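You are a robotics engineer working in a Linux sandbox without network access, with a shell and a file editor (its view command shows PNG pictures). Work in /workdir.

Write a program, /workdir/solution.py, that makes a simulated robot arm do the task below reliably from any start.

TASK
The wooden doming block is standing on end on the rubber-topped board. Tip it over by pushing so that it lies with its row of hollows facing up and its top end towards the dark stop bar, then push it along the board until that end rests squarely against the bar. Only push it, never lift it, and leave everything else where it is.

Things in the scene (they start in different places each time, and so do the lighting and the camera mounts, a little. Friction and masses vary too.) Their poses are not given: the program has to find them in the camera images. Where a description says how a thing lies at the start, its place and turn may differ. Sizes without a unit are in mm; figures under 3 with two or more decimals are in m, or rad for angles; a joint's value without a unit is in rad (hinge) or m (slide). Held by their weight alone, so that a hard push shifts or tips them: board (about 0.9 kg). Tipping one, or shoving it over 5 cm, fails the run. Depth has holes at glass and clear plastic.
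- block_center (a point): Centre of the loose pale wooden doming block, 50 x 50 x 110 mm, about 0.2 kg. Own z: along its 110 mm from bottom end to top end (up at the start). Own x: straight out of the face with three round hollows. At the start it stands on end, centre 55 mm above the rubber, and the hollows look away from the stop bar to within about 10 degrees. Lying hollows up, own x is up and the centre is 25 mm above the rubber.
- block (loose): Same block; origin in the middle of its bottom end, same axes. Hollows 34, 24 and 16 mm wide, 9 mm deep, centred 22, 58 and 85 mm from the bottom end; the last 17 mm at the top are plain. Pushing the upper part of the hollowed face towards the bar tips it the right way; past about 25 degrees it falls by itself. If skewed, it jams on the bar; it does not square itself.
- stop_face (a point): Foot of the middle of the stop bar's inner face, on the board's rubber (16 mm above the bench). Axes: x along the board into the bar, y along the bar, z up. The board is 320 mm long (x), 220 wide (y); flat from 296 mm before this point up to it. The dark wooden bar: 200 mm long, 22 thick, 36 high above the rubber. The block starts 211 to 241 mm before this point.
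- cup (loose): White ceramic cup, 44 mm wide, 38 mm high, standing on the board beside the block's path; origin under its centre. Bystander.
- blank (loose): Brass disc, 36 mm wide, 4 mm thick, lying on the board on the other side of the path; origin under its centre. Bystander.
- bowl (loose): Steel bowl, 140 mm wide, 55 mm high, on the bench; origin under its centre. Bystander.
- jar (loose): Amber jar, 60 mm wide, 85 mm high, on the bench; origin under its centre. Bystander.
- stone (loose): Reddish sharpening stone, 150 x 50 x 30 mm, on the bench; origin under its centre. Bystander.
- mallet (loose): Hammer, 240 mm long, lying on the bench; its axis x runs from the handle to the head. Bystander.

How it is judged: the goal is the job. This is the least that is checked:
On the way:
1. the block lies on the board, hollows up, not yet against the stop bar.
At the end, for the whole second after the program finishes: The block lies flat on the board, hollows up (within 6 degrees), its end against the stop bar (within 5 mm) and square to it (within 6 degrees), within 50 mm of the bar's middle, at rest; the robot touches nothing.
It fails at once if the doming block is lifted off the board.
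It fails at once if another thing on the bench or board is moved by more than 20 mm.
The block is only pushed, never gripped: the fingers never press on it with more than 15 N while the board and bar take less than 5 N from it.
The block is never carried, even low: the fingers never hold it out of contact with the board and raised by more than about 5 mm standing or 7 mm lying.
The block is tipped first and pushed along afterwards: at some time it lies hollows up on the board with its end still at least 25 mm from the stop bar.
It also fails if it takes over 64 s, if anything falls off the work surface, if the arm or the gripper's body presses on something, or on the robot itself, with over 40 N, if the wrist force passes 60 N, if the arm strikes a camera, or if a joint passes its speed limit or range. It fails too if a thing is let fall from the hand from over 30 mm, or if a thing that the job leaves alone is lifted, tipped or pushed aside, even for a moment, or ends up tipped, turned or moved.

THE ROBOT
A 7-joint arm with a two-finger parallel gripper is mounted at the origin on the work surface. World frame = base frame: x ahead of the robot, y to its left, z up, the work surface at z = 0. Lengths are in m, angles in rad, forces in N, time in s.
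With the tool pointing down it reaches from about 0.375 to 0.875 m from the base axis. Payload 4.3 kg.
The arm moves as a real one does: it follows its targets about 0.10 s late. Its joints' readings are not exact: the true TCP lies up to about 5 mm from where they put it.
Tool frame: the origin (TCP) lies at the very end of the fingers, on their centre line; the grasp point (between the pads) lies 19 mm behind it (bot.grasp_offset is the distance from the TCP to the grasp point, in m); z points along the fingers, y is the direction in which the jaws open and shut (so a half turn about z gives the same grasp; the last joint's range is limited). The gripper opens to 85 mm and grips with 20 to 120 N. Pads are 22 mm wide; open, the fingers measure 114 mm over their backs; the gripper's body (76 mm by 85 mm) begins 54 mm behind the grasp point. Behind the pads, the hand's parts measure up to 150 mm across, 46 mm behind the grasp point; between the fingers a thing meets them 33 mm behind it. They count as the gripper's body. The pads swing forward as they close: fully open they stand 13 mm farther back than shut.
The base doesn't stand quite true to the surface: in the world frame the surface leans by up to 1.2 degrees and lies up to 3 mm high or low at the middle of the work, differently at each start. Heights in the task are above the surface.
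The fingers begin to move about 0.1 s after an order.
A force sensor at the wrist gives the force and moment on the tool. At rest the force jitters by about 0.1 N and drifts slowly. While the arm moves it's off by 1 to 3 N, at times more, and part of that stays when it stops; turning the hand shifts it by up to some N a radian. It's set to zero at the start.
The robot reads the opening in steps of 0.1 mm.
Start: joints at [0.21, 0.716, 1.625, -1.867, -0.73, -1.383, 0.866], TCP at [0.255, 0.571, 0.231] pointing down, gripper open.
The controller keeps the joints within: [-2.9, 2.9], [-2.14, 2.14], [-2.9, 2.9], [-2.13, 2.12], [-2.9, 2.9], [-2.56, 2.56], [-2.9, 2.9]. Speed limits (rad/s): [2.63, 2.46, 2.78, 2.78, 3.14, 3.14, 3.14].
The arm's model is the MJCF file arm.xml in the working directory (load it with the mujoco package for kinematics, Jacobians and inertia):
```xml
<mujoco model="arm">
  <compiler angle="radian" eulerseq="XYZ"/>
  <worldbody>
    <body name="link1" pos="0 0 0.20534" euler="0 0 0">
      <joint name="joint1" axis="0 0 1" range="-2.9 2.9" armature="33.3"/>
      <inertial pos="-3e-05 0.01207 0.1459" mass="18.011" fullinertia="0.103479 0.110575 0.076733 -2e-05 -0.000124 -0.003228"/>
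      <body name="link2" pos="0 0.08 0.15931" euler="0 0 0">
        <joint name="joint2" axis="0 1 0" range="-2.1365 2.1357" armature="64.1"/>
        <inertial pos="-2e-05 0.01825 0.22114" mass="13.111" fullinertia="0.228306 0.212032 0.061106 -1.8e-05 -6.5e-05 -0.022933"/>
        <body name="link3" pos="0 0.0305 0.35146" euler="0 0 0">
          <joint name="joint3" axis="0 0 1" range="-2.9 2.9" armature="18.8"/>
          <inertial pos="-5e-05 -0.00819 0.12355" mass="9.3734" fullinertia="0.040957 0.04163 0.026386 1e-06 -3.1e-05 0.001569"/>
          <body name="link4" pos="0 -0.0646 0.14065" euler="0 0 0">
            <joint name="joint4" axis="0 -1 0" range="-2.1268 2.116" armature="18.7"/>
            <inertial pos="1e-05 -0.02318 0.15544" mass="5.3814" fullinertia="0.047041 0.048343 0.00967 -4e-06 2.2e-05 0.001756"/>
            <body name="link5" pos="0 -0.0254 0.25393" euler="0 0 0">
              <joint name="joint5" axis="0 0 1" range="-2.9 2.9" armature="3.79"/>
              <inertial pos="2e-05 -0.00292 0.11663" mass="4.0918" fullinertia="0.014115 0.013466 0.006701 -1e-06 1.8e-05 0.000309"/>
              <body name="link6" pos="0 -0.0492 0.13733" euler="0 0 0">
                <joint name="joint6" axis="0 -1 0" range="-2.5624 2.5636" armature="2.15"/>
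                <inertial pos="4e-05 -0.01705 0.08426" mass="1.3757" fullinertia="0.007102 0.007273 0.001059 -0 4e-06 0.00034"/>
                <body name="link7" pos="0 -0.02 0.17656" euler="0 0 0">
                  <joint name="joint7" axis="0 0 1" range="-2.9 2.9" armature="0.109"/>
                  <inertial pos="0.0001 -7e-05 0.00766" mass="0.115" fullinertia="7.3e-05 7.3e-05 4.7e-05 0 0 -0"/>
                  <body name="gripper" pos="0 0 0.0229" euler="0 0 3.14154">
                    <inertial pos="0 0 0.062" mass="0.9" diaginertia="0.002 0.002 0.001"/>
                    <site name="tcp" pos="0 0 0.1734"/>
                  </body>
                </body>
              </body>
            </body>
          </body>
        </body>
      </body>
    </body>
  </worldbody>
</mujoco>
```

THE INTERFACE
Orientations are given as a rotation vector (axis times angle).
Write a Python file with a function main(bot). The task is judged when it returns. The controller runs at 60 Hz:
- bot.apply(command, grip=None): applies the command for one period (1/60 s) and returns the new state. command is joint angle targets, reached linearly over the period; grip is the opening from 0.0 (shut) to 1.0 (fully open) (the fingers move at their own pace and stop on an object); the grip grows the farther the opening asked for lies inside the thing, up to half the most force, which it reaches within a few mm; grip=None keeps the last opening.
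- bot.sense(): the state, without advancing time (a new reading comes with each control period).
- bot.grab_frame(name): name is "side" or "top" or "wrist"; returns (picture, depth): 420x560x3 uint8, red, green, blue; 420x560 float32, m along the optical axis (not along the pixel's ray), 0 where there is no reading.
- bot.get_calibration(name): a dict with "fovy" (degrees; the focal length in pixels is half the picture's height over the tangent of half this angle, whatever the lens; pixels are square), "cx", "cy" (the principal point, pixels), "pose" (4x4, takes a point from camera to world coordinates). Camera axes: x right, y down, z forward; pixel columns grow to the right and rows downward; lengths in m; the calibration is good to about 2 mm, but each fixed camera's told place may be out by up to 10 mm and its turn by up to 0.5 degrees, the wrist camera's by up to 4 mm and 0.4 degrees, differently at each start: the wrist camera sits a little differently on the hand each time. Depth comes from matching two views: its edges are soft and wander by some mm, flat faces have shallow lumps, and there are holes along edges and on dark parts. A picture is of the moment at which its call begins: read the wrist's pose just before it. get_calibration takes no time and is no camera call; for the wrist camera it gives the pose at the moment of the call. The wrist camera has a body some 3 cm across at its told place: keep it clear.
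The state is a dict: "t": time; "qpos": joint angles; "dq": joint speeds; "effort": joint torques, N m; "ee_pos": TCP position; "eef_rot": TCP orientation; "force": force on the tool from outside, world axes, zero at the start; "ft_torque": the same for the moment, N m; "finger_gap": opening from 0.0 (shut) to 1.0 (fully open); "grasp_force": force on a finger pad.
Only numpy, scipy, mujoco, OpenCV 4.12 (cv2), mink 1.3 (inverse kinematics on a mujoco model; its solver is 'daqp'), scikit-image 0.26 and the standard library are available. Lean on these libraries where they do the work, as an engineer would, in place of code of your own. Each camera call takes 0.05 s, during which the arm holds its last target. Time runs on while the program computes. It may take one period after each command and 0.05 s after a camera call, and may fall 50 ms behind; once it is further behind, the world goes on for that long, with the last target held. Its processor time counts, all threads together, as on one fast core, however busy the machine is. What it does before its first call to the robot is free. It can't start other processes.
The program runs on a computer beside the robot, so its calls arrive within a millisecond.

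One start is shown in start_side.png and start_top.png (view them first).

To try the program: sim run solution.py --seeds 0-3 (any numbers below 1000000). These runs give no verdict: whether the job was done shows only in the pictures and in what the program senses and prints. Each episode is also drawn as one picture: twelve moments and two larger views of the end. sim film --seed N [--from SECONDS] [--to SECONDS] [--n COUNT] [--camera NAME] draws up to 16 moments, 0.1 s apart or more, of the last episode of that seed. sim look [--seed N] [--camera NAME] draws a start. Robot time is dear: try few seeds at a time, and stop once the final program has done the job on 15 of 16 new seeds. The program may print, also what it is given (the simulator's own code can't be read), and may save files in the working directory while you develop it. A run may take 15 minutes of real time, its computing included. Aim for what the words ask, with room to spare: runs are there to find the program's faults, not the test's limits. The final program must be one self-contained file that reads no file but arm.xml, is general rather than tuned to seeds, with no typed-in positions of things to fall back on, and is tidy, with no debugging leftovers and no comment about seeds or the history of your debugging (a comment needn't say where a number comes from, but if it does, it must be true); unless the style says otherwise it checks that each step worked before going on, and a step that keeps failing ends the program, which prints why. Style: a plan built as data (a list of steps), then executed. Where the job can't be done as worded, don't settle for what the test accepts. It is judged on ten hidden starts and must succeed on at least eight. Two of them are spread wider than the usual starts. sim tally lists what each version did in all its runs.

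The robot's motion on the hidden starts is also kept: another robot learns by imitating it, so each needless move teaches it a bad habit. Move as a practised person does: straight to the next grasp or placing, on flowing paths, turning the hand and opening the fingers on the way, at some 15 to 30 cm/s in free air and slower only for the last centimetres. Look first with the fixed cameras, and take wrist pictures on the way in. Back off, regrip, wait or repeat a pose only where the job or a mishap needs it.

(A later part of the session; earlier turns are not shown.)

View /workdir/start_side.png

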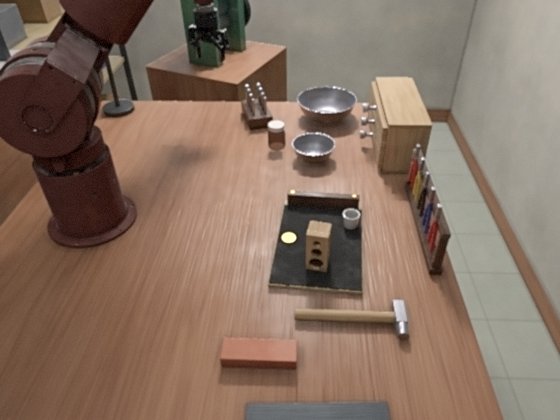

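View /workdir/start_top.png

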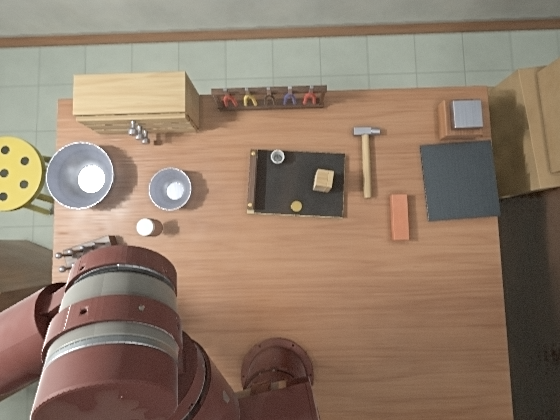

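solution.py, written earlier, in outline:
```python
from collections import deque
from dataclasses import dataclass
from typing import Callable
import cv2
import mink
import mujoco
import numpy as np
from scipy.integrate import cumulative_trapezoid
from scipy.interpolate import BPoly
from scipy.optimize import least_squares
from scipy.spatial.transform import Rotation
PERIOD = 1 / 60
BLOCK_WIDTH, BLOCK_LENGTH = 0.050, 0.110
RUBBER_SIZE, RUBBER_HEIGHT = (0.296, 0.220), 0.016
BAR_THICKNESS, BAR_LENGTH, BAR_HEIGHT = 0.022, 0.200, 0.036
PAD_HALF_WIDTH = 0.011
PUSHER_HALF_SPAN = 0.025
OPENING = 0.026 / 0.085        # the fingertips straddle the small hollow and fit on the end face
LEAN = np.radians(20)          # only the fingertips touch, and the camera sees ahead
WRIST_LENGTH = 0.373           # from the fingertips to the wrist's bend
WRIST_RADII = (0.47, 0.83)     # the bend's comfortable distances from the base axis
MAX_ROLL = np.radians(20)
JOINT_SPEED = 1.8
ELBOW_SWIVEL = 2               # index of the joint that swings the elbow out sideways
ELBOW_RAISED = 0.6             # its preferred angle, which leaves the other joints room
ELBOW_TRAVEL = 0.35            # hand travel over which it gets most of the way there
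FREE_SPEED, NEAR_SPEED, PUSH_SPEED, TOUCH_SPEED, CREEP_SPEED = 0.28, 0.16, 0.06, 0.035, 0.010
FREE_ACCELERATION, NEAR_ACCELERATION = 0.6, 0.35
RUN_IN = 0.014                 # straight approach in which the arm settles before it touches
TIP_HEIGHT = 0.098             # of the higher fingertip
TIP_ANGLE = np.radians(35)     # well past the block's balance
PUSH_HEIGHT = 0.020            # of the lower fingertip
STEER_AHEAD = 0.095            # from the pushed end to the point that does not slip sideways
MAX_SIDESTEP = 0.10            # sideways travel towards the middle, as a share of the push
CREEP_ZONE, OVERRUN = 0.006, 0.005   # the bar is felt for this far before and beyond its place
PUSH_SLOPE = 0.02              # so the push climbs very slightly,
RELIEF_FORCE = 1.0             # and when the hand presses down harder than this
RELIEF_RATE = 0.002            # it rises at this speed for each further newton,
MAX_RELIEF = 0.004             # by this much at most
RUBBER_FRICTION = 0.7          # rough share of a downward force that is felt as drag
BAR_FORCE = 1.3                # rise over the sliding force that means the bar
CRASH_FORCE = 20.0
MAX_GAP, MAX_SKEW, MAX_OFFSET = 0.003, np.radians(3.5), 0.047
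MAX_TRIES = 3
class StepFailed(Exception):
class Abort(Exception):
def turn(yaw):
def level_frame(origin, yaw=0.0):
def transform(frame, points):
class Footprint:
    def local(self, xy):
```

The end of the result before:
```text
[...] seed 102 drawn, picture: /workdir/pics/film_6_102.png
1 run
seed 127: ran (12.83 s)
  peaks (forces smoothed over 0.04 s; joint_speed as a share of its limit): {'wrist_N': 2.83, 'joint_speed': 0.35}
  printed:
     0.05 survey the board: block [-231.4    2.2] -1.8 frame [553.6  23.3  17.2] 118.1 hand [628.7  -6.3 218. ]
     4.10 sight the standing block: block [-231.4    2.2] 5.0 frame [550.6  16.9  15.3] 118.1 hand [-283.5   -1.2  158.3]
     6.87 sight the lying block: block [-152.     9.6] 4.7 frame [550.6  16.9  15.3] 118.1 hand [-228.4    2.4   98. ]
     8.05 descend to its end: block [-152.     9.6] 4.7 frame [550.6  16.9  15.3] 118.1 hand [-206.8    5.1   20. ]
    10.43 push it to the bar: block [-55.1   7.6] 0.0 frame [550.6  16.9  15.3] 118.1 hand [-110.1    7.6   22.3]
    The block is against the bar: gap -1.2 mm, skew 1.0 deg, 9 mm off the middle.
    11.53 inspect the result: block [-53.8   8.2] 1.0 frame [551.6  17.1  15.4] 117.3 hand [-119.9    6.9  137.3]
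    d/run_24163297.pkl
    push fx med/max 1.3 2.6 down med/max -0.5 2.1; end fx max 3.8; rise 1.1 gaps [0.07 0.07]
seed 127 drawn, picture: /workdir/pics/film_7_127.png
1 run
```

```bash
cd /workdir; python show.py d/run_24148847.pkl; cp m.png m2.png;python show.py d/run_24135466.pkl 7.3 10.2
```

View /workdir/m.png

View /workdir/m2.png

```text
7.33 [-215.1    5.7   13.9] [-219.3    9.8   12.1] [ 0.22 -0.53  0.43]
7.37 [-214.     5.6   13.9] [-218.     9.1   12.4] [ 0.   -0.46  0.01]
7.40 [-212.8    5.4   13.9] [-216.7    8.2   12.7] [ 0.1  -0.11  0.15]
7.43 [-211.6    5.2   13.9] [-215.5    7.3   13. ] [ 0.56  0.36 -0.25]
7.47 [-210.5    5.1   13.9] [-214.3    6.5   13.3] [0.35 0.25 0.08]
7.50 [-209.3    4.9   13.9] [-213.1    5.9   13.5] [0.22 0.19 0.21]
7.53 [-208.2    4.7   13.9] [-211.9    5.4   13.7] [ 0.51  0.45 -0.06]
7.57 [-207.     4.6   13.9] [-210.7    5.    13.9] [ 0.42  0.03 -0.26]
7.60 [-205.8    4.4   13.9] [-209.6    4.8   14. ] [1.02 0.35 0.21]
7.63 [-204.5    4.2   13.9] [-208.4    4.7   14.1] [1.25 0.11 0.8 ]
7.67 [-203.1    3.9   14. ] [-207.2    4.5   14.2] [0.97 0.22 0.93]
7.70 [-201.7    3.7   14. ] [-205.9    4.4   14.3] [1.1  0.   1.26]
7.73 [-200.2    3.4   14. ] [-204.6    4.1   14.4] [ 1.27 -0.22  1.26]
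7.77 [-198.6    3.1   14. ] [-203.2    3.8   14.6] [ 1.27 -0.83  1.  ]
7.80 [-196.9    2.8   14.1] [-201.8    3.2   14.9] [ 1.17 -0.6   0.78]
7.83 [-195.2    2.4   14.1] [-200.2    2.5   15.2] [ 1.96 -0.08  0.84]
7.87 [-193.4    2.    14.1] [-198.6    1.6   15.6] [ 1.52 -0.57  0.65]
7.90 [-191.5    1.6   14.2] [-196.8    0.7   15.9] [ 2.07 -0.49  0.53]
7.93 [-189.5    1.1   14.2] [-194.8   -0.3   16.1] [ 1.6  -0.28  0.3 ]
7.97 [-187.6    0.6   14.3] [-192.8   -1.2   16.2] [1.62 0.29 0.35]
8.00 [-185.7    0.2   14.3] [-190.9   -1.7   16.1] [ 1.52  0.28 -0.6 ]
8.03 [-183.7   -0.3   14.4] [-188.9   -1.8   15.9] [ 4.17 -0.01 -4.19]
8.07 [-181.8   -0.8   14.8] [-187.    -1.7   15.7] [ 5.22 -0.3  -6.31]
8.10 [-179.8   -1.3   15.2] [-185.1   -1.7   15.4] [ 5.96  0.75 -7.37]
8.13 [-177.9   -1.8   15.6] [-183.2   -1.9   15.3] [ 5.85 -0.11 -6.53]
8.17 [-176.    -2.3   16.1] [-181.2   -2.2   15.3] [ 6.47  0.39 -6.09]
8.20 [-174.    -2.7   16.4] [-179.2   -2.6   15.5] [ 3.12  0.23 -2.01]
8.23 [-172.1   -3.2   16.5] [-177.3   -3.    15.7] [ 1.33 -0.03  0.58]
8.27 [-170.2   -3.7   16.5] [-175.2   -3.5   16.1] [ 1.31 -0.14  1.05]
8.30 [-168.2   -4.1   16.6] [-173.2   -3.8   16.4] [ 1.08 -0.13  0.56]
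8.33 [-166.3   -4.6   16.6] [-171.1   -4.2   16.7] [0.92 0.22 0.39]
8.37 [-164.3   -5.    16.6] [-169.1   -4.6   17. ] [1.23 0.05 0.4 ]
8.40 [-162.4   -5.4   16.7] [-167.    -5.1   17.1] [0.77 0.53 0.61]
8.43 [-160.4   -5.8   16.7] [-165.    -5.4   17.1] [1.11 1.04 1.02]
8.47 [-158.5   -6.2   16.8] [-163.1   -5.8   17.1] [1.28 1.33 0.6 ]
8.50 [-156.5   -6.6   16.8] [-161.1   -6.    17.1] [1.91 0.87 0.47]
8.53 [-154.5   -6.9   16.8] [-159.1   -6.3   17. ] [ 1.68  0.56 -0.9 ]
8.57 [-152.5   -7.2   16.9] [-157.2   -6.5   16.9] [ 3.42  0.43 -1.91]
8.60 [-150.6   -7.5   17. ] [-155.4   -6.9   16.9] [ 3.9   0.68 -2.99]
8.63 [-148.6   -7.8   17.2] [-153.5   -7.2   16.8] [ 4.81  0.74 -3.97]
8.67 [-146.6   -8.    17.4] [-151.6   -7.5   16.9] [ 3.59  0.41 -3.43]
8.70 [-144.6   -8.2   17.6] [-149.7   -7.8   17. ] [ 2.62  0.47 -1.12]
8.73 [-142.6   -8.4   17.7] [-147.7   -8.    17.1] [1.   1.13 1.54]
8.77 [-140.7   -8.6   17.7] [-145.6   -8.2   17.3] [1.16 0.34 1.26]
8.80 [-139.    -8.7   17.7] [-143.6   -8.4   17.5] [1.08 0.82 0.3 ]
8.83 [-137.3   -8.8   17.8] [-141.6   -8.5   17.6] [1.37 0.2  0.34]
8.87 [-135.8   -8.9   17.8] [-139.7   -8.7   17.8] [0.79 0.18 0.3 ]
8.90 [-134.4   -8.9   17.8] [-137.9   -8.9   17.9] [0.47 0.47 0.64]
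8.93 [-133.1   -8.9   17.9] [-136.2   -9.    17.9] [0.56 0.2  1.16]
8.97 [-131.9   -9.    17.9] [-134.6   -9.1   18. ] [0.83 0.2  1.09]
9.00 [-130.8   -9.    17.9] [-133.2   -9.    18. ] [ 0.96 -0.16  0.56]
9.03 [-129.8   -9.    17.9] [-132.   -9.   18.] [ 1.02 -0.05  0.97]
9.07 [-128.9   -9.    17.9] [-130.9   -8.9   17.9] [0.96 0.3  0.76]
9.10 [-128.    -8.9   18. ] [-129.9   -8.8   17.9] [0.84 0.08 0.59]
9.13 [-127.2   -8.9   18. ] [-129.    -8.7   17.9] [1.31 0.37 1.11]
9.17 [-126.5   -8.9   18. ] [-128.2   -8.6   17.9] [1.52 0.59 1.03]
9.20 [-125.8   -8.9   18. ] [-127.4   -8.6   18. ] [0.97 0.3  1.26]
9.23 [-125.3   -8.9   18. ] [-126.8   -8.6   18. ] [0.89 0.26 1.07]
9.27 [-125.    -8.9   18. ] [-126.1   -8.6   18. ] [1.09 0.39 1.13]
9.30 [-124.6   -8.9   18. ] [-125.6   -8.6   18.1] [1.08 0.4  0.9 ]
9.33 [-124.3   -8.9   18. ] [-125.1   -8.6   18.1] [1.01 0.34 0.72]
9.37 [-124.    -8.9   18. ] [-124.7   -8.6   18.1] [0.84 0.07 0.64]
9.40 [-123.6   -8.8   18.1] [-124.4   -8.6   18.1] [0.95 0.01 0.58]
9.43 [-123.3   -8.8   18.1] [-124.1   -8.5   18.1] [0.79 0.18 0.49]
9.47 [-123.    -8.8   18.1] [-123.9   -8.5   18.1] [1.1  0.17 0.64]
9.50 [-122.6   -8.8   18.1] [-123.6   -8.5   18.1] [1.36 0.17 0.74]
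9.53 [-122.3   -8.8   18.1] [-123.4   -8.5   18.1] [1.46 0.21 0.58]
9.57 [-122.    -8.8   18.1] [-123.1   -8.4   18.1] [1.33 0.22 0.61]
9.60 [-121.6   -8.8   18.1] [-122.7   -8.4   18.1] [1.43 0.23 0.78]
9.63 [-121.3   -8.8   18.1] [-122.4   -8.4   18.1] [1.33 0.14 0.51]
9.67 [-121.    -8.8   18.1] [-122.1   -8.4   18.1] [0.95 0.16 0.45]
9.70 [-120.6   -8.8   18.1] [-121.7   -8.3   18.1] [1.15 0.37 0.4 ]
9.73 [-120.3   -8.7   18.1] [-121.3   -8.3   18.1] [1.2  0.34 0.63]
9.77 [-120.    -8.7   18.1] [-121.    -8.2   18.1] [1.1  0.19 0.63]
9.80 [-119.6   -8.7   18.1] [-120.6   -8.2   18.1] [1.18 0.18 0.66]
9.83 [-119.3   -8.7   18.1] [-120.3   -8.1   18.1] [0.95 0.16 0.75]
9.87 [-119.    -8.7   18.1] [-119.9   -8.1   18.1] [0.97 0.04 0.86]
9.90 [-118.6   -8.7   18.2] [-119.6   -8.1   18.1] [1.17 0.18 0.98]
9.93 [-118.3   -8.7   18.2] [-119.3   -8.    18.1] [ 4.41 -0.24  1.38]
9.97 [-118.4   -8.7   18.2] [-119.    -8.    18.1] [ 4.03 -0.09  0.92]
10.00 [-119.4   -8.7   18.2] [-118.7   -7.9   18.1] [ 4.4  -0.3   0.96]
10.03 [-121.    -8.8   18.4] [-118.5   -7.9   18.1] [ 3.28 -0.29  0.95]
10.07 [-123.2   -8.8   19.2] [-118.6   -7.9   18.1] [ 3.31 -0.05  1.12]
10.10 [-125.4   -8.9   20.5] [-118.6   -7.9   18.1] [ 2.17 -0.09  1.37]
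10.13 [-127.3   -8.9   22.5] [-119.1   -8.2   18.1] [0.   0.25 0.21]
10.17 [-129.    -9.    25.3] [-120.1   -8.7   18.3] [-0.08  0.45  0.42]
```

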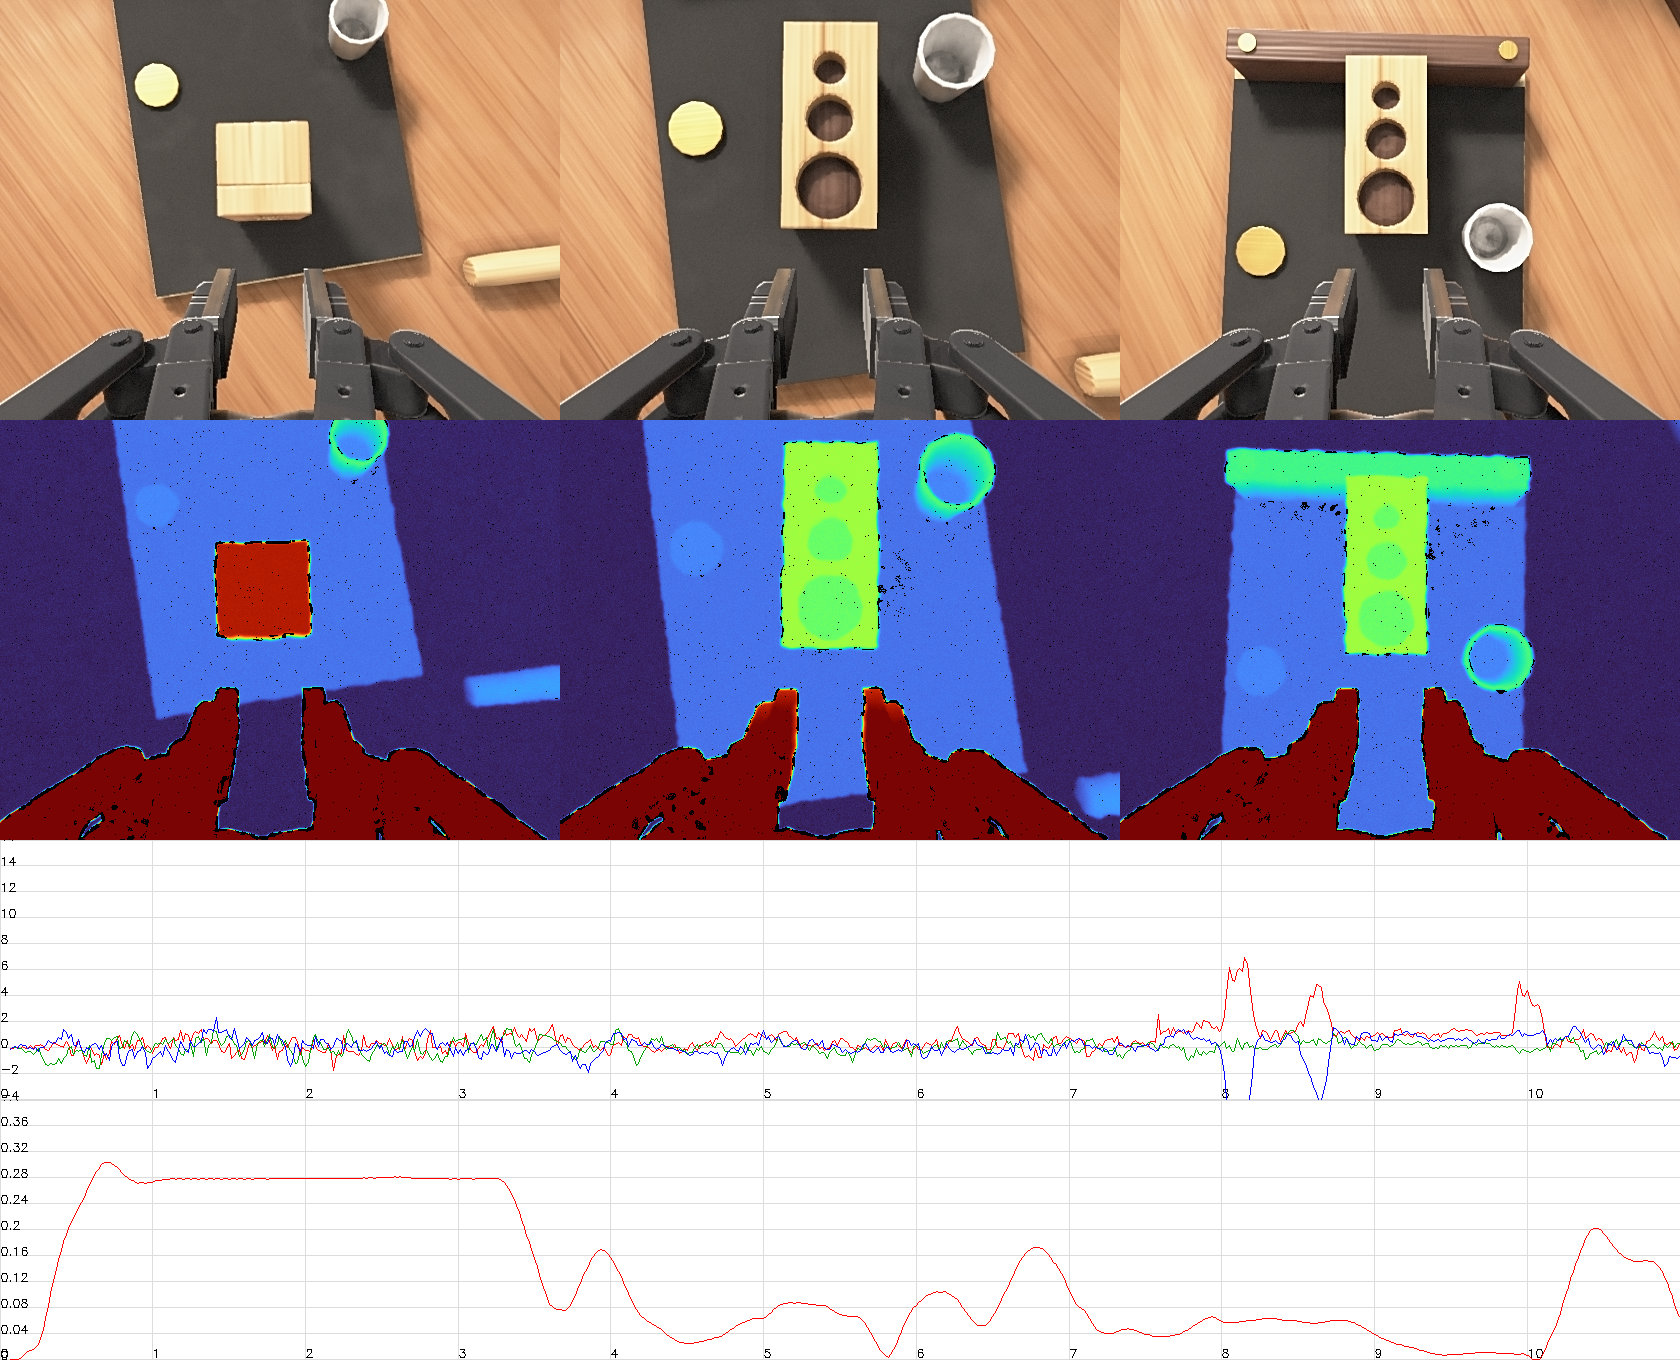

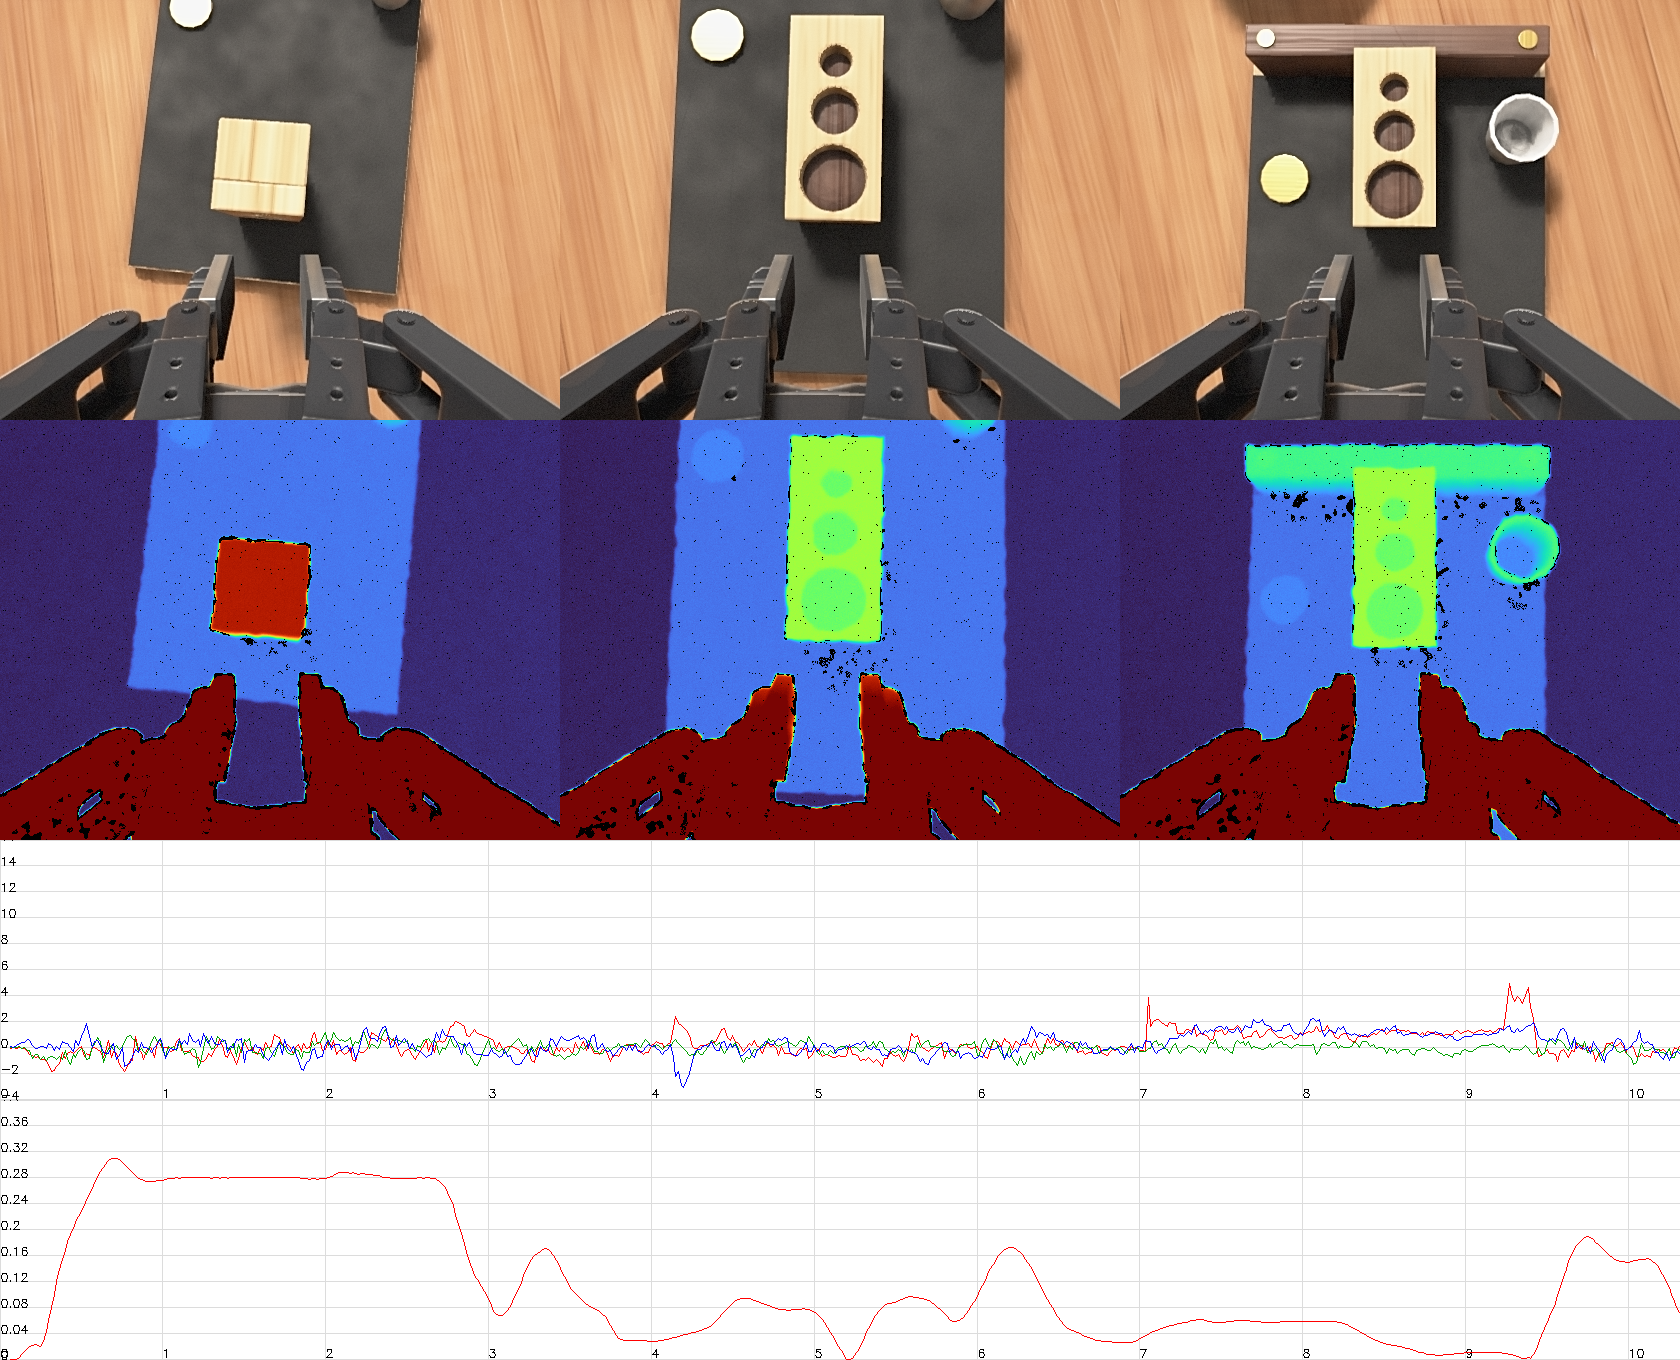

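```bash
cd /workdir; cat > idn3.py <<'E'
import pickle,sys,numpy as np,glob
from scipy import optimize
from multiprocessing import Pool
np.set_printoptions(precision=4,suppress=True,linewidth=160)
D=[]
for f in sorted(glob.glob('d/run_*'))[1:4]:
    o=pickle.load(open(f,'rb'))
    t=np.array([s['t'] for _,s in o['log']]);U=np.array([u for u,_ in o['log']]);Q=np.array([s['qpos'] for _,s in o['log']])
    k=np.round(t*60).astype(int);k-=k[0]; idx=np.searchsorted(k,np.arange(k[-1]+1),side='right')-1
    D.append((t,U[idx],Q,k))
n=3;dt=1/60/n
def sim(P,j,dd):
    t,U,Q,k=dd;T=np.arange(len(U))/60;TT=np.arange(len(U)*n)*dt
    w,z,dl,al,f,ki,d2,im,thr=P
    sp=np.interp(TT-.05,T,abs(np.gradient(U,axis=0)).max(1)*60);gate=(sp[:,None]<thr)*ki
    q=np.full(len(w),U[0,j]);v=0*q;I=0*q;out=[]
    r=np.interp(TT[:,None]-dl,T,U[:,j]);r2=np.interp(TT[:,None]-d2,T,U[:,j]);rd=np.gradient(r,dt,axis=0)*al
    kp=w*w;kd=2*z*w;fd=f*kp*dt
    for i in range(len(TT)):
        if i%n==0: out.append(q)
        I=np.clip(I+gate[i]*(r2[i]-q)*dt,-im,im)
        v=v+dt*(kp*(r[i]-q+I)+kd*rd[i])
        v=(v-np.clip(v,-fd,fd))/(1+kd*dt); q=q+v*dt
    return ((np.array(out)[k]-Q[:,j:j+1])[t>3.5]**2).mean(0)
def fit(j):
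    r=optimize.differential_evolution(lambda P:np.sqrt(np.mean([sim(P,j,d) for d in D],0)),[(6,50),(.2,2),(0,.11),(0,1),(0,.015),(0,15),(0,.14),(0,.03),(.1,.8)],vectorized=True,updating='deferred',popsize=20,maxiter=300,polish=False,seed=0)
    return r.x,r.fun
R=Pool(4).map(fit,range(7))
for j,(x,f) in enumerate(R): print(j,x,f*1e3)
pickle.dump(np.array([x for x,f in R]),open('d/model.pkl','wb'))
t,U,Q,k=D[0];U=U[k]
for i in np.where((t>7.3)&(t<9))[0][::4]: print('%.2f'%t[i],np.round((U[i]-U[i-1])*60,3),np.round((Q[i]-(U[i-6]*.7+U[i-5]*.3))*1000,1))
E
time python idn3.py
cat > t3.py <<'E'
import pickle,numpy as np,glob,cv2
import solution as S
from scipy.optimize import least_squares
for f in sorted(glob.glob('d/run_*')):
    o=pickle.load(open(f,'rb'));ts=np.array([s['t'] for _,s in o['log']])
    class B:
        def sense(s): return st
        def get_calibration(s,n): return c
        def grab_frame(s,n): return im,d
    print(f)
    for i,(n,t,c,im,d) in enumerate(o['fr'][1:4]):
        st=o['log'][np.argmin(abs(ts-t))][1]; a=S.Arm(B()); a.frame=o['ev'][3][2]
        sc,it=a.look()
        if i==2: b=S.find_bar(sc); print('  bar',np.round(b.ahead(-.011)*1000,1),np.degrees(b.yaw).round(2))
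        if i==0:
            x,y,z=np.moveaxis(sc,-1,0)
            e=np.abs(z+.008)<.004
            xy=sc[e][:,:2]
            def mis(p): return (np.abs(S.Footprint(p[:2],p[2]).local(xy))-[.148,.11]+p[3]).max(1)
            p0=np.array([-.148,0,0,0]); xy=xy[abs(mis(p0))<.015]
            r=least_squares(mis,p0,loss='cauchy',f_scale=.002,x_scale=[1,1,20,1]); print('  edges',len(xy),np.round(S.Footprint(r.x[:2],r.x[2]).ahead(.148)*1000,1),np.degrees(r.x[2]).round(2),r.x[3].round(4),np.median(abs(r.fun)).round(4))
E
python t3.py
```

```text
0 [13.6647  0.6349  0.0552  0.6034  0.0029  3.8972  0.0882  0.0084  0.3337] 0.2938005541584927
1 [13.7447  0.6686  0.0815  0.8489  0.0027  5.4618  0.0888  0.0109  0.333 ] 0.6523362492482594
2 [16.1468  0.5491  0.0641  0.6016  0.0025  4.3504  0.0872  0.0042  0.4333] 0.2502487977716114
3 [16.6431  0.5004  0.0567  0.4155  0.0045  4.8676  0.0882  0.0219  0.3197] 0.2852784902920229
4 [27.2199  0.5639  0.0505  0.0946  0.0036  5.0085  0.0894  0.0193  0.3198] 0.32396616805017636
5 [49.2754  0.7603  0.0579  0.0381  0.0049  6.5938  0.0895  0.0146  0.3324] 0.5194398591123727
6 [49.8192  1.5279  0.0442  0.2764  0.0015  3.8909  0.0862  0.0015  0.3193] 0.2536726773912831
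7.32 [ 0.067  0.006 -0.     0.015 -0.028  0.012  0.086] [ 1.1  1.4 -2.3 -4.2  0.  -0.5  0.1]
7.38 [ 0.067  0.007 -0.     0.016 -0.029  0.012  0.087] [ 0.5  1.  -1.4 -3.   0.4 -0.4  0.3]
7.45 [ 0.067  0.007 -0.     0.016 -0.029  0.012  0.087] [-0.   0.6 -0.7 -1.5  0.1 -0.1  0.4]
7.52 [ 0.067  0.007 -0.     0.016 -0.03   0.011  0.087] [-0.2  0.1 -0.4 -0.4 -0.2  0.   0.5]
7.58 [ 0.07   0.007 -0.     0.021 -0.029  0.006  0.084] [-0.2 -0.3 -0.4 -0.1 -0.2 -0.   0.5]
7.65 [ 0.076  0.01  -0.     0.031 -0.03  -0.003  0.077] [-0.  -0.7 -0.4 -0.2 -0.2 -0.2  0.4]
7.72 [ 0.083  0.015 -0.     0.043 -0.031 -0.015  0.066] [ 0.1 -1.3 -0.4 -0.5 -0.2 -0.2  0.4]
7.78 [ 0.09   0.02  -0.     0.057 -0.031 -0.03   0.05 ] [ 0.2 -2.  -0.4 -0.6 -0.2  0.2  0.2]
7.85 [ 0.098  0.026  0.     0.075 -0.029 -0.048  0.028] [ 0.2 -3.  -0.4 -0.5 -0.2  1.4  0. ]
7.92 [ 0.105  0.033  0.     0.094 -0.027 -0.07  -0.001] [ 0.4 -3.7 -0.4 -0.1 -0.2  3.6 -0.2]
7.98 [ 0.103  0.037  0.     0.105 -0.022 -0.085 -0.028] [ 0.5 -3.5 -0.4  0.2 -0.2  5.7 -0.4]
8.05 [ 0.101  0.027  0.     0.118 -0.002 -0.112 -0.062] [ 0.6 -2.7 -0.4  0.5 -0.3  3.9  0. ]
8.12 [ 0.1    0.018  0.     0.129  0.015 -0.135 -0.09 ] [ 0.7 -1.6 -0.4  1.  -0.2  1.5  2.2]
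8.18 [ 0.1    0.025  0.     0.133  0.009 -0.137 -0.098] [ 0.7 -0.1 -0.4  1.2 -0.7  1.3  2. ]
8.25 [ 0.1    0.047  0.     0.131 -0.013 -0.119 -0.091] [ 0.8  0.6 -0.3  1.1 -1.5  1.6  1.9]
8.32 [ 0.1    0.047  0.     0.131 -0.013 -0.12  -0.094] [ 0.9  0.3  0.1  1.1 -1.6  1.   1.4]
8.38 [ 0.101  0.047  0.     0.13  -0.014 -0.119 -0.091] [ 1.  -0.4  0.4  1.2 -0.8  0.3  0.9]
8.45 [ 0.101  0.045  0.     0.126 -0.014 -0.114 -0.084] [ 1.  -0.4  0.4  1.2  0.1  0.1  0.6]
8.52 [ 0.102  0.043  0.     0.12  -0.016 -0.106 -0.072] [ 0.9 -0.   0.4  1.1  1.  -0.   0.4]
8.58 [ 0.102  0.037  0.     0.113 -0.013 -0.1   -0.058] [ 0.8  0.4  0.4  1.1  0.8 -0.3  0.4]
8.65 [ 0.103  0.025  0.     0.105 -0.007 -0.095 -0.042] [ 0.6  0.6  0.4  1.1  0.1 -0.4  0.3]
8.72 [ 0.104  0.032  0.     0.091 -0.02  -0.069 -0.013] [ 0.5  0.8  0.4  1.1 -0.1 -0.4  0.3]
8.78 [ 0.095  0.026  0.     0.072 -0.021 -0.048  0.012] [ 0.6  0.9  0.4  0.9  0.1 -0.1  0.6]
8.85 [ 0.081  0.019  0.     0.052 -0.019 -0.029  0.029] [ 0.7  0.4  0.4  0.8  0.4 -0.2  0.6]
8.92 [ 0.069  0.013 -0.     0.038 -0.018 -0.016  0.039] [ 1.   0.2  0.4  0.8  0.1 -0.  -0.4]
8.98 [ 0.059  0.009 -0.     0.027 -0.016 -0.007  0.044] [ 1.2  0.1  0.4  0.7 -0.1  0.1 -2.4]
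d/run_23693550.pkl
  edges 1266 [ 3.3 -8.5] -1.72 -0.0011 0.001
  bar [ 3.8 -4.8] -1.77
d/run_24135466.pkl
  edges 1304 [ 2.8 -8.9] -1.75 -0.001 0.0009
  bar [ 3.8 -5.7] -1.61
d/run_24148847.pkl
  edges 1328 [ 2. -1.] -0.78 -0.0008 0.001
  bar [2.4 0.2] -0.66
d/run_24163297.pkl
  edges 1378 [1.5 0.3] -0.31 -0.0009 0.001
  bar [-0.2 -0.9] -0.77

real	0m38.601s
user	1m26.649s
sys	0m8.662s
```

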